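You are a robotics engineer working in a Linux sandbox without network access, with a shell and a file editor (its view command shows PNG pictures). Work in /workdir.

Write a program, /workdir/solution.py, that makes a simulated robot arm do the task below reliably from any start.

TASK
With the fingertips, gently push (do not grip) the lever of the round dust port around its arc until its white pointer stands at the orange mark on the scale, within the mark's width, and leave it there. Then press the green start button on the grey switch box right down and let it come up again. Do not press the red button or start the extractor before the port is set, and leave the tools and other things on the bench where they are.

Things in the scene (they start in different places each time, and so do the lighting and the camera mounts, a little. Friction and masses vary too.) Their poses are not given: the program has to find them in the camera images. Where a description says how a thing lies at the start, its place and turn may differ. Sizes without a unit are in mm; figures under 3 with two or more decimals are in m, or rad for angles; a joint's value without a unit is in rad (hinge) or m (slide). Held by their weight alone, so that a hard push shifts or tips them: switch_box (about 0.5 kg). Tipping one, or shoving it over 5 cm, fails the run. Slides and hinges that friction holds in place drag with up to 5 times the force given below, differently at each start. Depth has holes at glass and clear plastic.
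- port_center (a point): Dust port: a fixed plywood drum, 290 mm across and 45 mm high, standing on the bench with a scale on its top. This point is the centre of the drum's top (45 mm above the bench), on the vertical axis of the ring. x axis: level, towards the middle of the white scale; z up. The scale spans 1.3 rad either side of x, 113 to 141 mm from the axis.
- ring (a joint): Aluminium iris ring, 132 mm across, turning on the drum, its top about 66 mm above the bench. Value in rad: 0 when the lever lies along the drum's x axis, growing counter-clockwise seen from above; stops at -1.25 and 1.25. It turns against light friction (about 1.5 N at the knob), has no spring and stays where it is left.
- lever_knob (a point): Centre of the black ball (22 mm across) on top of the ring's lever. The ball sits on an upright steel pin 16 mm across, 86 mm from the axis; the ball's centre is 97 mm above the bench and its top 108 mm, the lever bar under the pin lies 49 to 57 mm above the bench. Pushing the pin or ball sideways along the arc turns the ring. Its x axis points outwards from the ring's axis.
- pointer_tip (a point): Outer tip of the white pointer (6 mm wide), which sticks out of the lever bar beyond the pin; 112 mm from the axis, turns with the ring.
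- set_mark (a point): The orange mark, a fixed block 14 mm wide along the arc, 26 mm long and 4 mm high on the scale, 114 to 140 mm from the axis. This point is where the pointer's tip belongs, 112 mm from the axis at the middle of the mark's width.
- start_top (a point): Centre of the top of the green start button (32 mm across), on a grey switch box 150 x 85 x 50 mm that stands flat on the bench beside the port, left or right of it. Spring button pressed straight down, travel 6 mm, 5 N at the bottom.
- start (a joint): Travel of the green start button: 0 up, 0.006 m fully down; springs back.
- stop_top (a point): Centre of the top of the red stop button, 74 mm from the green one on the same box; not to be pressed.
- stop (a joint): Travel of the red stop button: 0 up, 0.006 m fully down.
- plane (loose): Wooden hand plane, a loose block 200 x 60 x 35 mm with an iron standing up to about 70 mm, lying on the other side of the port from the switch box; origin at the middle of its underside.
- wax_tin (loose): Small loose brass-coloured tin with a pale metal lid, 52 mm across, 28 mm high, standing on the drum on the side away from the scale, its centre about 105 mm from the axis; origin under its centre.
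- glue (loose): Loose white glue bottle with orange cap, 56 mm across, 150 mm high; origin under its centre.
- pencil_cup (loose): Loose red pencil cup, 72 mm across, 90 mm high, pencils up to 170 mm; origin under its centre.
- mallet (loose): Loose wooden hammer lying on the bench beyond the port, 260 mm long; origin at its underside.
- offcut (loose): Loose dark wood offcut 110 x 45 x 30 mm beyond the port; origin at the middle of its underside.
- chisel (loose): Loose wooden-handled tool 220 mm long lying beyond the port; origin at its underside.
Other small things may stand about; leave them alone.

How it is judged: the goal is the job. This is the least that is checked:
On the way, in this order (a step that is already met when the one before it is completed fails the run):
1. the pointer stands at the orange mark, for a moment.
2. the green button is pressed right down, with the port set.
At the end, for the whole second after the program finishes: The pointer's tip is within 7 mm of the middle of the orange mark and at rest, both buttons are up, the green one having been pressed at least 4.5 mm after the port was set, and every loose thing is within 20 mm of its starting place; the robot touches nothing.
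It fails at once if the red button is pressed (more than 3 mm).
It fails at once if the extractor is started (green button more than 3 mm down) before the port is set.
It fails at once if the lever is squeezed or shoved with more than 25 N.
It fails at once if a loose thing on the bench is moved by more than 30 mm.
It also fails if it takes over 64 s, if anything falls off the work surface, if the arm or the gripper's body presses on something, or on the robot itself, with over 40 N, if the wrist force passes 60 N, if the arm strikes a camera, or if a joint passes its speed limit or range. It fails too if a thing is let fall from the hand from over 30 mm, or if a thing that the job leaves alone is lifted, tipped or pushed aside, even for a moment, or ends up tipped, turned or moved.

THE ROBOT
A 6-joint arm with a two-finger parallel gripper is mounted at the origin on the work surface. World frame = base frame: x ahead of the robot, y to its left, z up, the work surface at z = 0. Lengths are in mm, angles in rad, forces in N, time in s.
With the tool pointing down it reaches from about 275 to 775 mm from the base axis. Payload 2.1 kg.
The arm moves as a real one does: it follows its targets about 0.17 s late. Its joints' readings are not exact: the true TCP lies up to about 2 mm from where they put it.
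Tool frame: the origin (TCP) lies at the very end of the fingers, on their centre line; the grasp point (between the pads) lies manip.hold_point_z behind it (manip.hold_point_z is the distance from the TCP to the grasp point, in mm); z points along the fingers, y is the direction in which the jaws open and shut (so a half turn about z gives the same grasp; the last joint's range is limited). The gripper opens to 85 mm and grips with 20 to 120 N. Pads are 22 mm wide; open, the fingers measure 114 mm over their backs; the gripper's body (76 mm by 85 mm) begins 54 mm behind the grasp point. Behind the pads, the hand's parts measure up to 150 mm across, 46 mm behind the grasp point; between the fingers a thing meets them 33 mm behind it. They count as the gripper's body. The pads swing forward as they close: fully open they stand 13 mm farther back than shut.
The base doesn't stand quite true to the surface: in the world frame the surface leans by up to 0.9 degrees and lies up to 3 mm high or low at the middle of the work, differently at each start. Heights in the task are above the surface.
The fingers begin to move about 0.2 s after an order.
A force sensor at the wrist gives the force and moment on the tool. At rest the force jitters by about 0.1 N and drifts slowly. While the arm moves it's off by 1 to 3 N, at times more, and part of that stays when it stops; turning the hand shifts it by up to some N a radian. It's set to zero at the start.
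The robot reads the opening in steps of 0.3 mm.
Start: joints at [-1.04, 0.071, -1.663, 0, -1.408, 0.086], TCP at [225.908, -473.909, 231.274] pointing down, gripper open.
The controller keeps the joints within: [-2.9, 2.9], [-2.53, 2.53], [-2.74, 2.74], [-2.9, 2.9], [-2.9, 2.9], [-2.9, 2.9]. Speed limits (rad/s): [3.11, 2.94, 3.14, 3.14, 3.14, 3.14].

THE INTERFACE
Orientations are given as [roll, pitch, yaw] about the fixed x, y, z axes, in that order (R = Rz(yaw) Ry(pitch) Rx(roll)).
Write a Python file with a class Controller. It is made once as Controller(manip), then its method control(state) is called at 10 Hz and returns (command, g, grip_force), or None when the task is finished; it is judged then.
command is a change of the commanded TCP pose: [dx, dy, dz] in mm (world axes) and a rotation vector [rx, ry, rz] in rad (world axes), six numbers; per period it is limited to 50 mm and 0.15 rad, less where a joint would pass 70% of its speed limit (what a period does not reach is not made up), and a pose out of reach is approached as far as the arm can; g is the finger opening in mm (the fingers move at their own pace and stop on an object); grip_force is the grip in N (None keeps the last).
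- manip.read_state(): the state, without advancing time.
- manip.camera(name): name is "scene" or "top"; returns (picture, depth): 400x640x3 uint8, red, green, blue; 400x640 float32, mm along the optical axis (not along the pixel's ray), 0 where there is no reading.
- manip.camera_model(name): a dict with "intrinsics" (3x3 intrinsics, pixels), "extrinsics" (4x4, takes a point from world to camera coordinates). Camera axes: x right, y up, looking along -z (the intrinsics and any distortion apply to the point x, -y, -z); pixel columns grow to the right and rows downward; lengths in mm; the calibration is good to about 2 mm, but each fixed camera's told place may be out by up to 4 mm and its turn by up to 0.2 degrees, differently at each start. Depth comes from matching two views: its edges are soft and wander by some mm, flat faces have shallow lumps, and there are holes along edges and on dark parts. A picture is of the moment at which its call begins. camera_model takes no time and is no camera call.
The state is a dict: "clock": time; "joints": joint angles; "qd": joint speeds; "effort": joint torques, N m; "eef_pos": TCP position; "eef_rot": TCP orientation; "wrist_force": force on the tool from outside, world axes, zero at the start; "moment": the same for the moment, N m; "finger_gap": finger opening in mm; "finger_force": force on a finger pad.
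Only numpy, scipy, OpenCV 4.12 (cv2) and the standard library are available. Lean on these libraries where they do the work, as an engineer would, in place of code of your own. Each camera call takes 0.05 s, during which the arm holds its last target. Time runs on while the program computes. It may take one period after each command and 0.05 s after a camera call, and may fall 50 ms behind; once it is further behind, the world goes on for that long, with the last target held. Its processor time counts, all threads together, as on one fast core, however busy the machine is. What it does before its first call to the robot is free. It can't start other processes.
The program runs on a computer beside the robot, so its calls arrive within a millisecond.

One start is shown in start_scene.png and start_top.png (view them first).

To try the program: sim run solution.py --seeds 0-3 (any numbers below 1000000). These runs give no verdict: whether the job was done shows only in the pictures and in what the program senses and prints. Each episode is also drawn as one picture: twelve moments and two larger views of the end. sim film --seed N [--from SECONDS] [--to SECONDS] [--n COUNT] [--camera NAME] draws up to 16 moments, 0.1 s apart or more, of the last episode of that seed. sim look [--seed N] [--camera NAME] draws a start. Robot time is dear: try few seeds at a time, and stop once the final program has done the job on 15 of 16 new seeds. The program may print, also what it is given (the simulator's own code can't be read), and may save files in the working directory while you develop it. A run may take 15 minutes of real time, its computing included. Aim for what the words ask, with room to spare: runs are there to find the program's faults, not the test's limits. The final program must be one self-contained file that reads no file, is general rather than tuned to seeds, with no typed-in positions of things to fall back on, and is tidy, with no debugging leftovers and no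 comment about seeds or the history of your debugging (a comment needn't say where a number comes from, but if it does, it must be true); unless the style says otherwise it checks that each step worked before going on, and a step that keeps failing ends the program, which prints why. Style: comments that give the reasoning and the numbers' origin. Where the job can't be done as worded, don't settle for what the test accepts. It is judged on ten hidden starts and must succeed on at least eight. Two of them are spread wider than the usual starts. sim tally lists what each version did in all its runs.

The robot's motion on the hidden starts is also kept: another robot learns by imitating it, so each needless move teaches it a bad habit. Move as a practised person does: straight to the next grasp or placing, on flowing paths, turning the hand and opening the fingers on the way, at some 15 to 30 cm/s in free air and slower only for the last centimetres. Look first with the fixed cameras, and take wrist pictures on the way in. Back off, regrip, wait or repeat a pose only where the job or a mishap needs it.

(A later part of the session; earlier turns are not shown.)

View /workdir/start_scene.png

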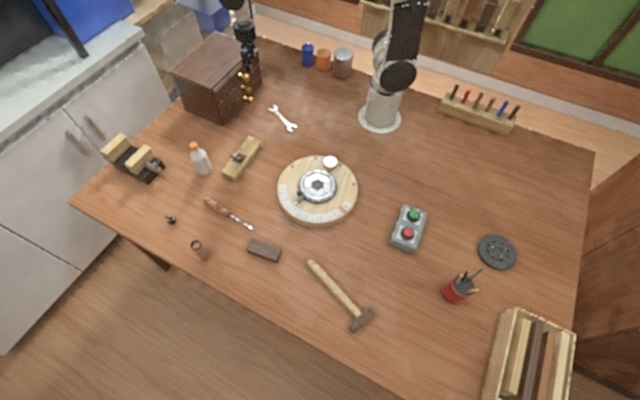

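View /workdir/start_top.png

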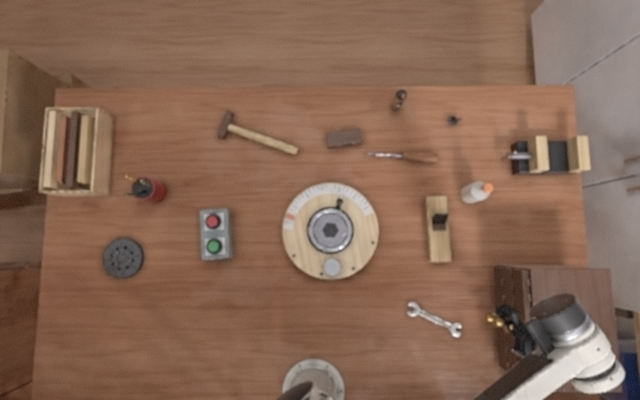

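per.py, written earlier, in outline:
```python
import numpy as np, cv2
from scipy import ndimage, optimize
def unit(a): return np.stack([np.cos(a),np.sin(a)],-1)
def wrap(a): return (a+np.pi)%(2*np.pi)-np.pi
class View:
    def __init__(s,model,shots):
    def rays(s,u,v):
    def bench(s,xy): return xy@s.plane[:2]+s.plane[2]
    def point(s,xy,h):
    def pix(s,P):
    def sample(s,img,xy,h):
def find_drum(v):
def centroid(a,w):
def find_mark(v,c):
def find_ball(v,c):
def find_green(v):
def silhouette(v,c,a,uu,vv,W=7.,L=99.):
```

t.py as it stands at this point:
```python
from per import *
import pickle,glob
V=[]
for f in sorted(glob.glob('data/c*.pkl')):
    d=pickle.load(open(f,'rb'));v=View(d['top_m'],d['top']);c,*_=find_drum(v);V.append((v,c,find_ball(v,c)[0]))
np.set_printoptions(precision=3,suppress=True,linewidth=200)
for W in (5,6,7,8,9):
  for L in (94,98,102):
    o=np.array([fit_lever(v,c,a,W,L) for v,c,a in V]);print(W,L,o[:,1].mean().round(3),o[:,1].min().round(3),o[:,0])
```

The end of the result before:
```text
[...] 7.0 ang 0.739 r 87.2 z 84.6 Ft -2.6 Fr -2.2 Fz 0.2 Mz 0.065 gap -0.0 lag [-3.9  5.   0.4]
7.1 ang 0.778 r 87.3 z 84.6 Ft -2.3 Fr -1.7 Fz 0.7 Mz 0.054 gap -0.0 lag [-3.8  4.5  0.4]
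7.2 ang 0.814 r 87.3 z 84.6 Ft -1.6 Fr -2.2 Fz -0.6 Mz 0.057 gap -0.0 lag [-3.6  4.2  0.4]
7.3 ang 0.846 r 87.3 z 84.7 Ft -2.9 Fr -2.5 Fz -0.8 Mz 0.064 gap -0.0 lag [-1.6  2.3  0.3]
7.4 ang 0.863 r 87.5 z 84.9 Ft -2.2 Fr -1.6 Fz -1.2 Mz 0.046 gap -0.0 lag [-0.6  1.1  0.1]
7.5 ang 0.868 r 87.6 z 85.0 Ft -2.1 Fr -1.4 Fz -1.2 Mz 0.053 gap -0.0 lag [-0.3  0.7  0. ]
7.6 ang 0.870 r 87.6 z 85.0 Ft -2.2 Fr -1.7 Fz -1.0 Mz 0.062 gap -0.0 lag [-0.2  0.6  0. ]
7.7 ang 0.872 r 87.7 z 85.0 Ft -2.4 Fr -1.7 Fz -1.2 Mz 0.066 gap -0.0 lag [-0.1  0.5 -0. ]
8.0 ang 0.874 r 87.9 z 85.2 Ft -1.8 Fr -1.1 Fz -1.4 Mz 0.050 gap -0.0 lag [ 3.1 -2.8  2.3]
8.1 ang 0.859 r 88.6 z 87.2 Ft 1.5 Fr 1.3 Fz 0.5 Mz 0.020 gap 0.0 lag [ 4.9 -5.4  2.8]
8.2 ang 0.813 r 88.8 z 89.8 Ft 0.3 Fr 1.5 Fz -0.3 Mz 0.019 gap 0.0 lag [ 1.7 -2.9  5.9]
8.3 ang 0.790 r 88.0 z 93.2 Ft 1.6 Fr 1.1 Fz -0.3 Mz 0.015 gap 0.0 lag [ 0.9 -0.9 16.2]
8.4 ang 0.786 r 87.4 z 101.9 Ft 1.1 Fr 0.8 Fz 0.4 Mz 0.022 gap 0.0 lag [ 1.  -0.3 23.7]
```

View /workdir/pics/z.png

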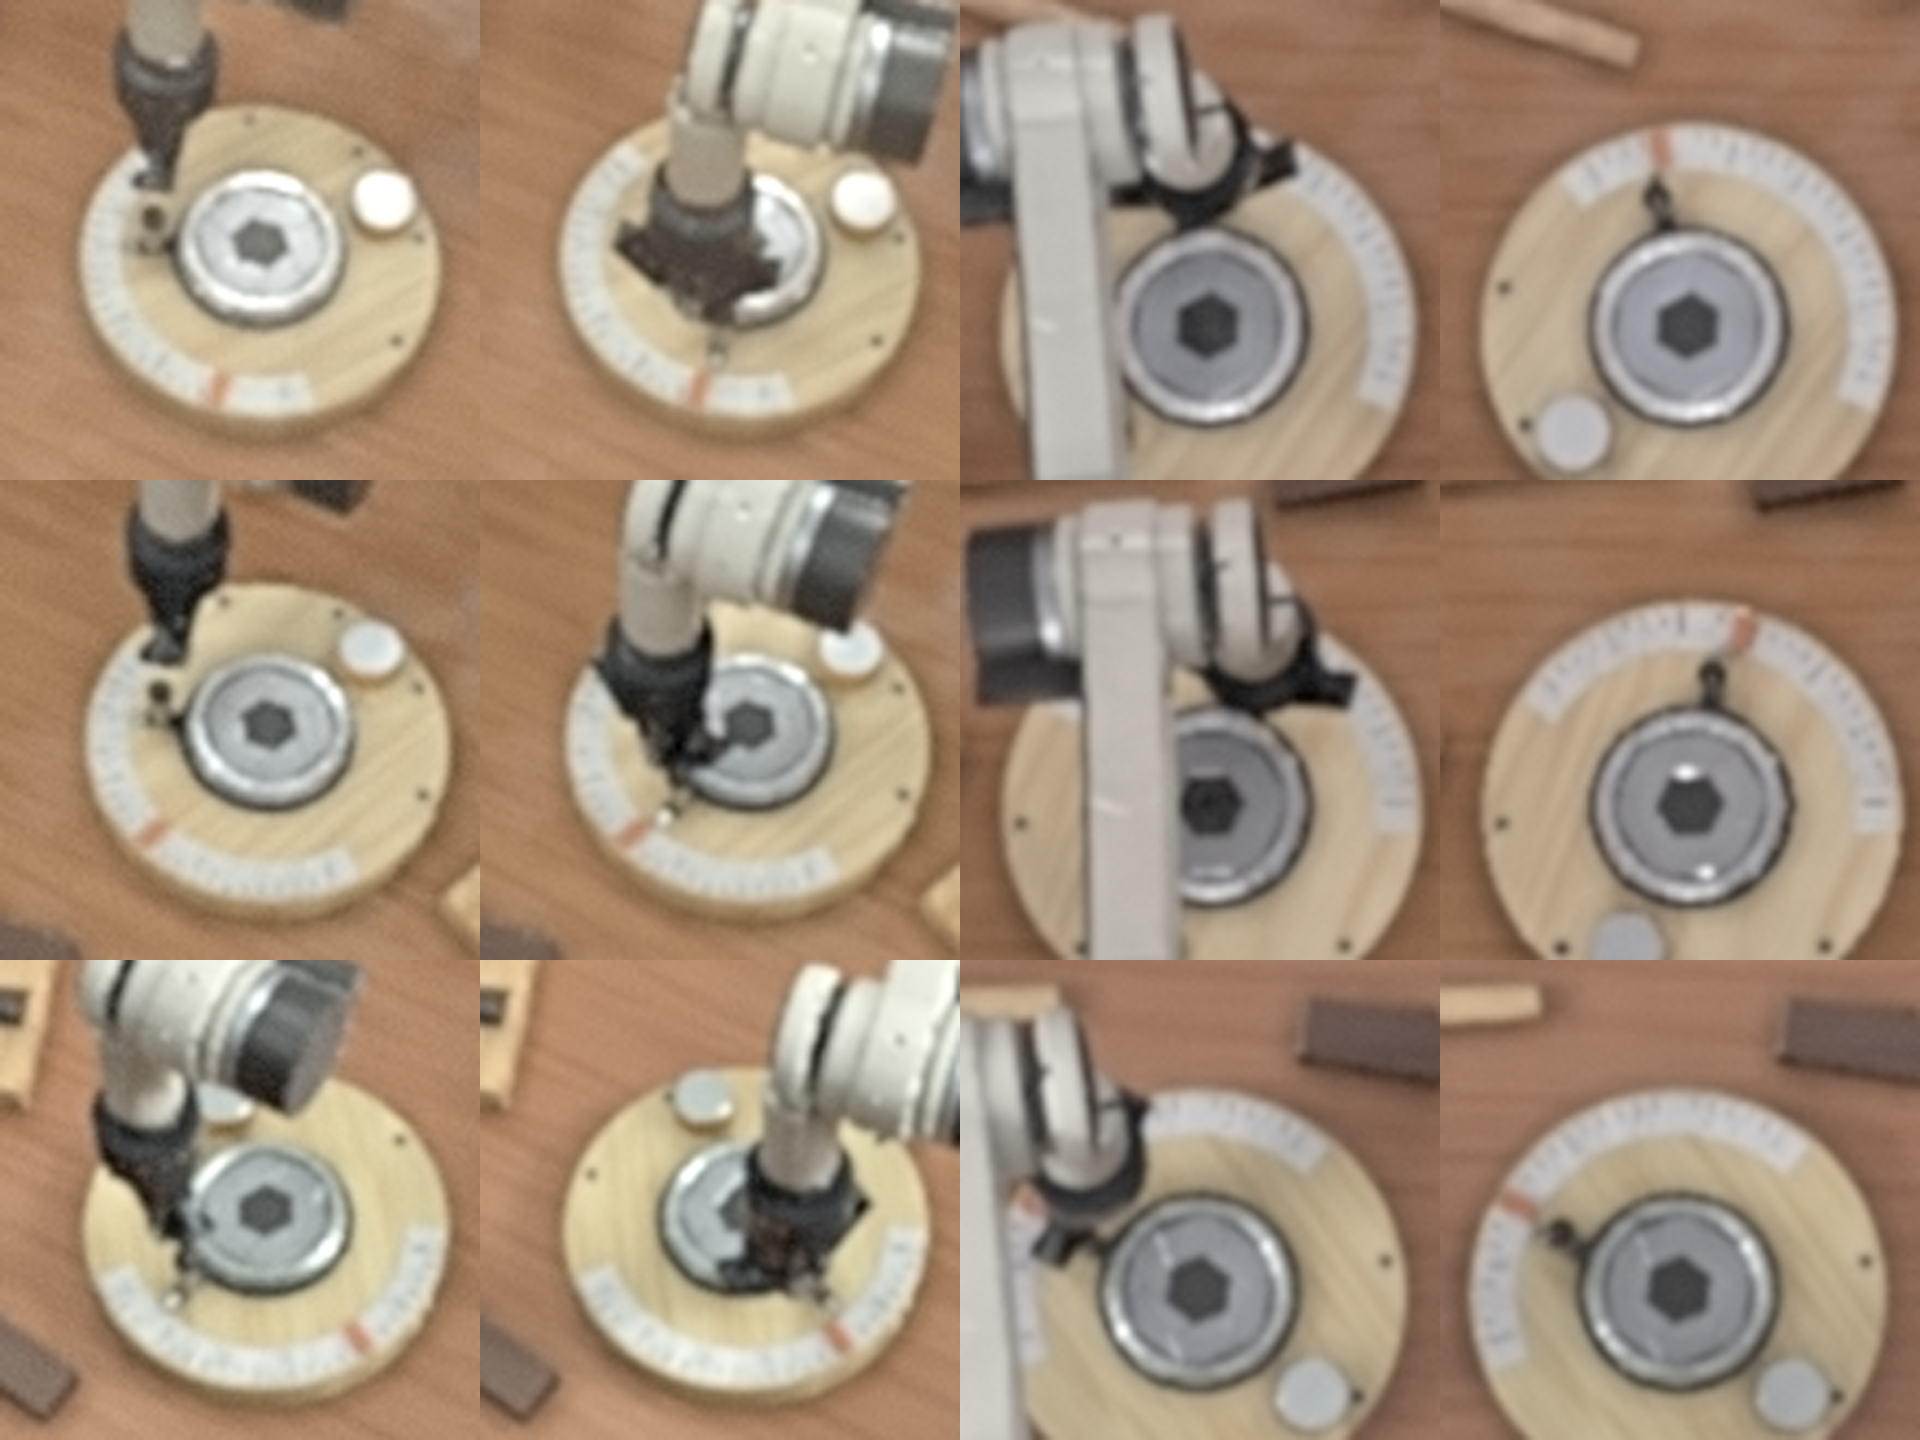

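```bash
cd /workdir; cat > v5.py <<'E'
from per import *
import pickle,glob
rows={'top':[],'scene':[]}
for f in sorted(glob.glob('data/c*.pkl'))[:8]:
    d=pickle.load(open(f,'rb'))
    for n in('top','scene'):
        v=View(d[n+'_m'],d[n])
        x,y=np.meshgrid(np.arange(140,-140,-.6),np.arange(140,-140,-.6),indexing='ij')
        uv=v.pix(np.stack([x,y,x*0+10],-1)).astype(np.float32)
        im=cv2.remap(v.rgb,uv[...,0],uv[...,1],cv2.INTER_CUBIC).clip(0,255).astype(np.uint8)[...,::-1].copy()
        rows[n].append(im)
cv2.imwrite('pics/z.png',np.vstack([np.hstack(rows[n][i:i+4]) for i in(0,4) for n in rows]))
E
python3 v5.py
```

View /workdir/pics/z.png

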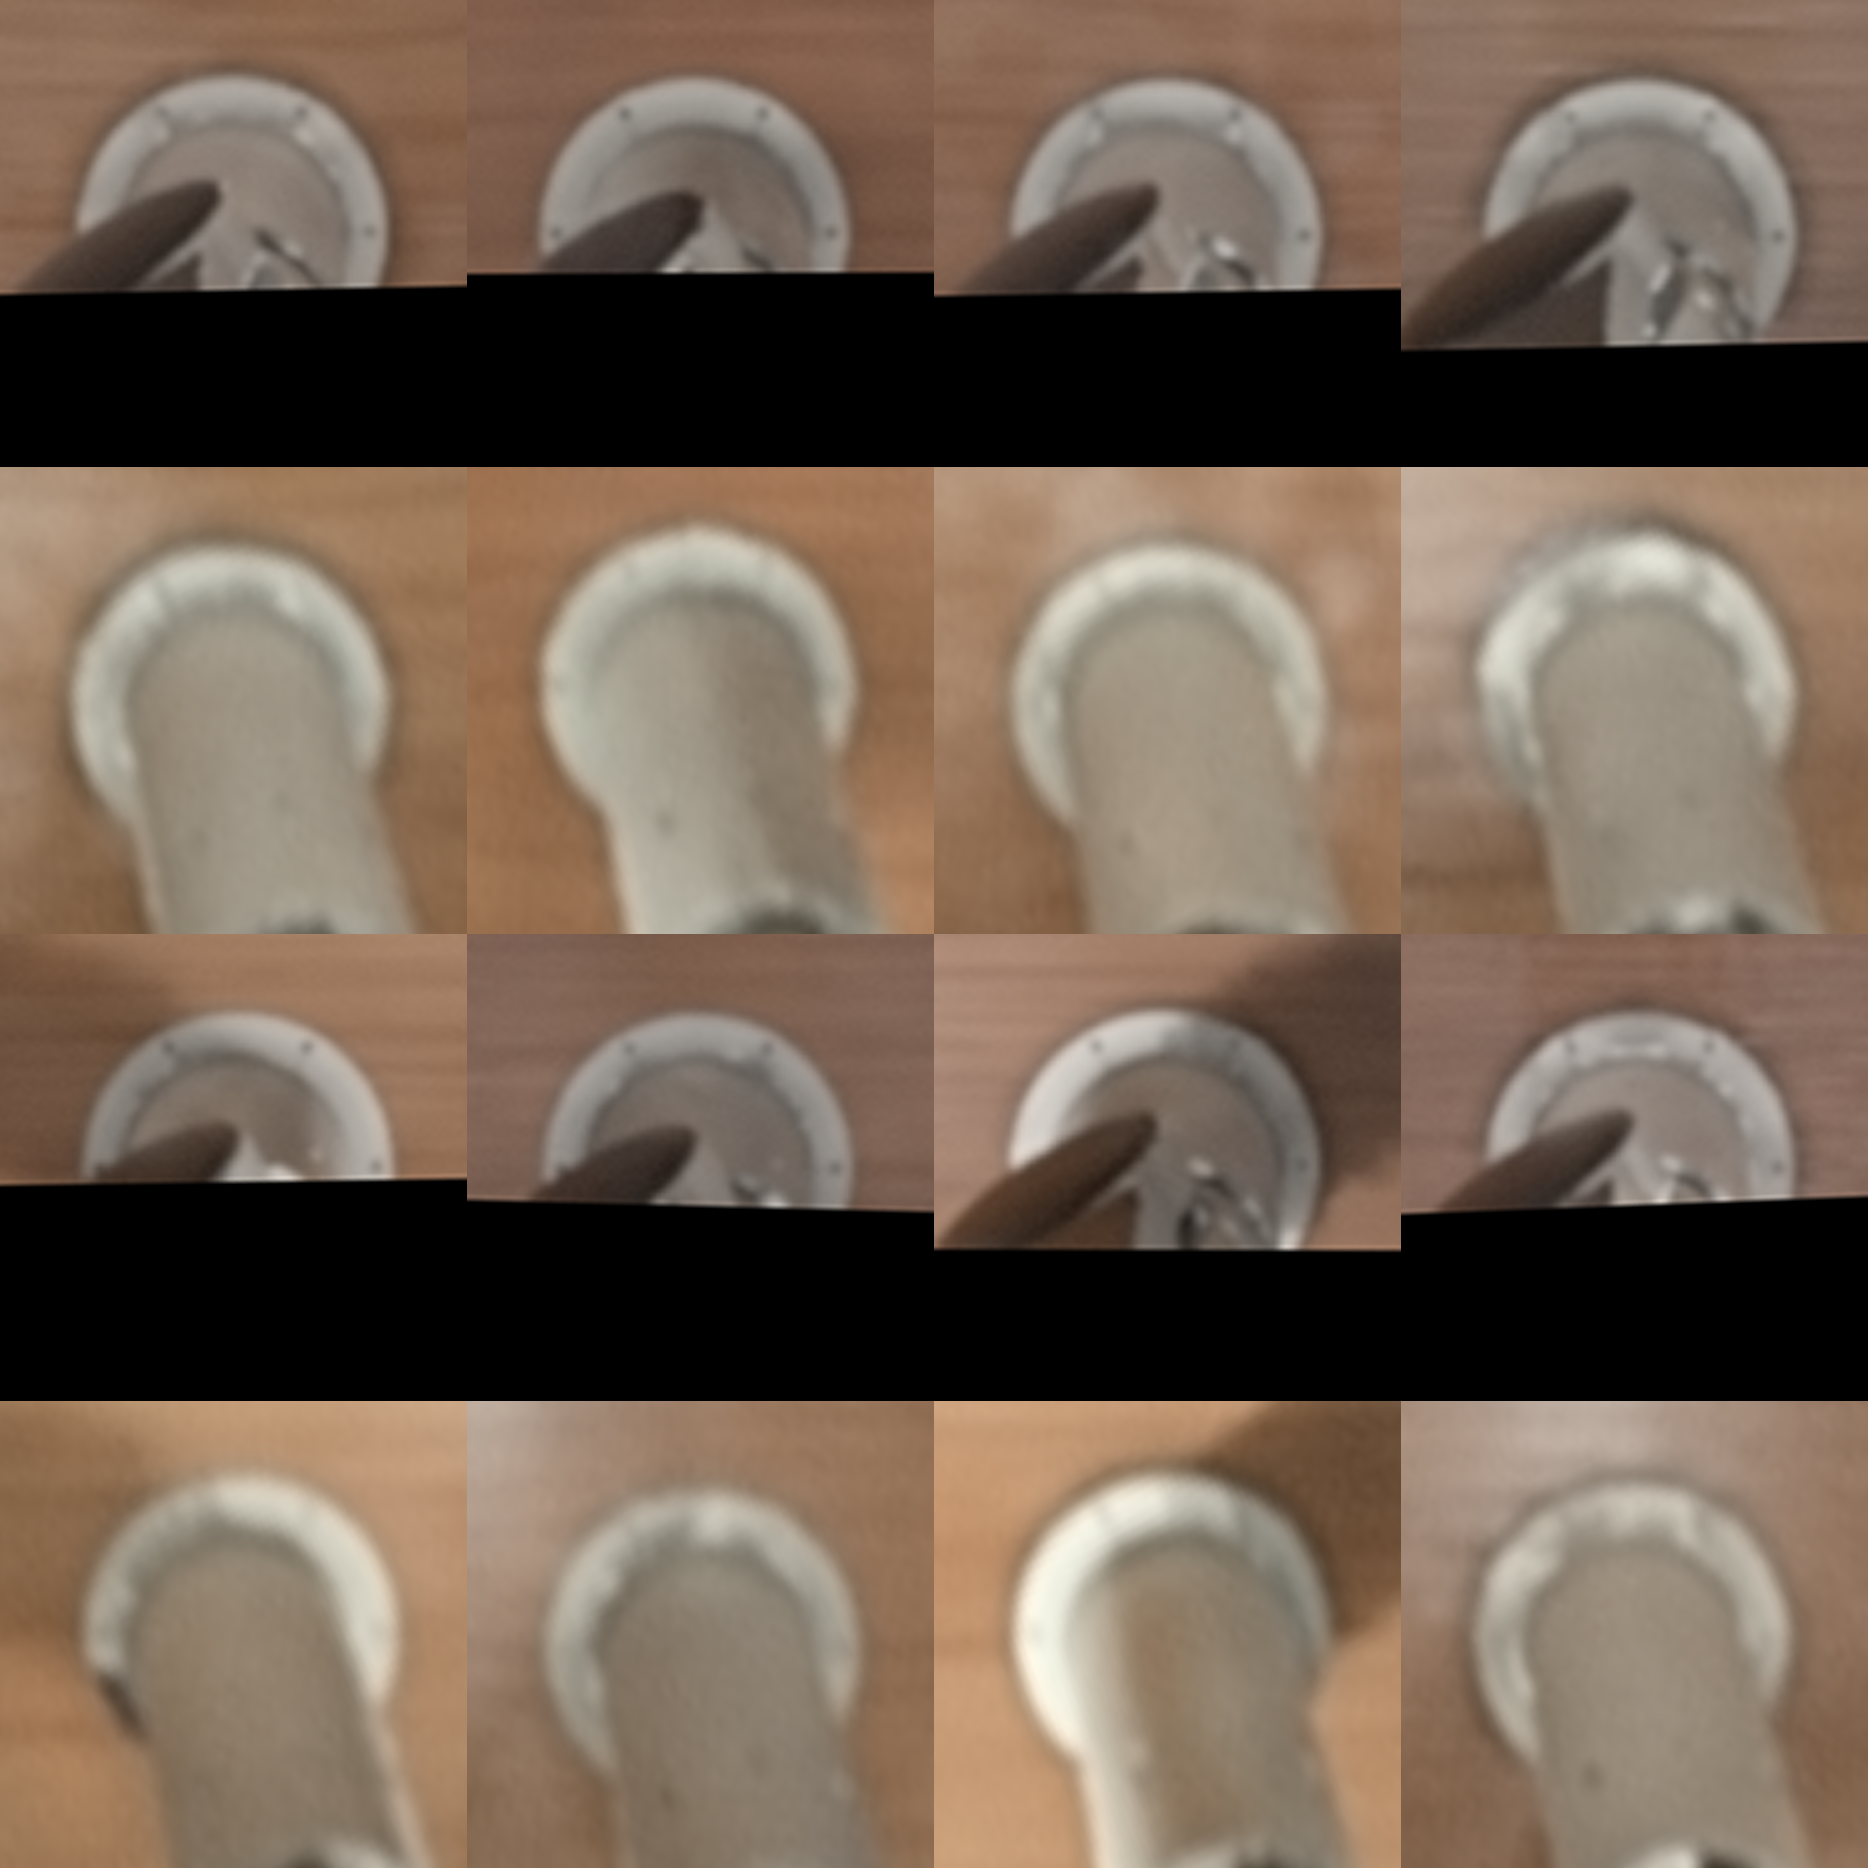

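```bash
cd /workdir; cat > t.py <<'E'
from per import *
import pickle,glob
np.set_printoptions(precision=1,suppress=True,linewidth=200)
def flange(v,h,rel,R=None):
    a=np.linspace(-1.5,1.5,90);rr=np.arange(80,108,.5);c=np.zeros(2)
    g=v.rgb[...,2].copy()
    for it in range(3):
        xy=c+rr[None,:,None]*unit(a)[:,None]
        p=v.sample(g,xy,h if rel else h-v.bench(xy))
        d=-ndimage.gaussian_filter1d(p,3,axis=1,order=1,mode='nearest');e=rr[d.argmax(1)]
        A=np.c_[unit(a),np.ones(len(a))]
        if R is None: f=optimize.least_squares(lambda q:A@q-e,[0,0,93.],loss='cauchy',f_scale=.7);r=f.x[2]
        else: f=optimize.least_squares(lambda q:A[:,:2]@q+R-e,[0,0],loss='cauchy',f_scale=.7);r=R
        c=c+f.x[:2]
    return c,r
V=[]
for f in sorted(glob.glob('data/c*.pkl')):
    d=pickle.load(open(f,'rb'));vs=[View(d[n+'_m'],d[n]) for n in('top','scene')];V.append([(v,find_drum(v)[0]) for v in vs])
raw=np.array([t[1]-s[1] for t,s in V]);print('raw',raw.mean(0),raw.std(0))
for t,s in V:
    o=[]
    for v,_ in(t,s):
        P=v.cloud;r=np.linalg.norm(P[...,:2],axis=-1);k=(P[...,0]>0)&v.valid&(P[...,2]<50)
        o+=[np.median(P[k&(r>72)&(r<84)][:,2]),np.median(P[k&(r>110)&(r<140)][:,2]),v.plane[2]]
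    print(np.array(o))
for rel in(0,1):
  for R in (None,93.):
    o=[[flange(v,10.,rel,R) for v,_ in p] for p in V]
    ct=np.array([x[0][0] for x in o]);cs=np.array([x[1][0] for x in o]);r=np.array([[x[0][1],x[1][1]] for x in o])
    e=raw-(ct-cs);print(rel,R,'top',ct.mean(0),ct.std(0),'scene',cs.mean(0),cs.std(0),'R',r.mean(0),r.std(0),'resid',e.mean(0),e.std(0))
E
python3 t.py
```

```text
raw [-0.7  0.3] [4.2 2.6]
[12.4  0.   0.1  7.3 -3.8 -3.5]
[14.1 10.7 11.3  1.  -5.2 -3.5]
[11.6  4.9  5.7 10.6  3.4  3.4]
[ 14.7  -5.2  -5.7  11.8 -11.2 -10.9]
[16.3 14.7 14.9 18.8 11.3 12.2]
[ 9.7  6.4  8.  12.6  8.6 10.9]
[ 6.1 -3.2 -2.8  5.6 -4.6 -5.3]
[15.3  3.5  3.7  8.9 -2.8 -3.5]
[ 8.4  1.9  1.8 10.5  1.1  0.8]
[14.5  6.6  8.2  6.   2.2  2.6]
[ 7.9 -7.6 -7.2 17.1 -0.3 -0.5]
[10.5  8.   9.5 11.1  6.4  5.7]
0 None top [0.1 0.5] [1.9 2.4] scene [ 1.  -0.1] [4.6 2.8] R [92.4 93.4] [0.3 0.7] resid [ 0.2 -0.2] [2.9 1.4]
0 93.0 top [-0.7  0.5] [1.9 2.4] scene [ 1.5 -0.1] [4.4 2.8] R [93. 93.] [0. 0.] resid [ 1.5 -0.3] [2.8 1.5]
1 None top [1.4 0.4] [3.3 2.4] scene [1.5 0.2] [6.1 2.9] R [92.1 93.5] [0.6 0.9] resid [-0.6  0.1] [4.  1.4]
1 93.0 top [0.3 0.4] [2.7 2.4] scene [2.1 0.1] [5.4 3. ] R [93. 93.] [0. 0.] resid [1.1 0. ] [3.4 1.5]
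```

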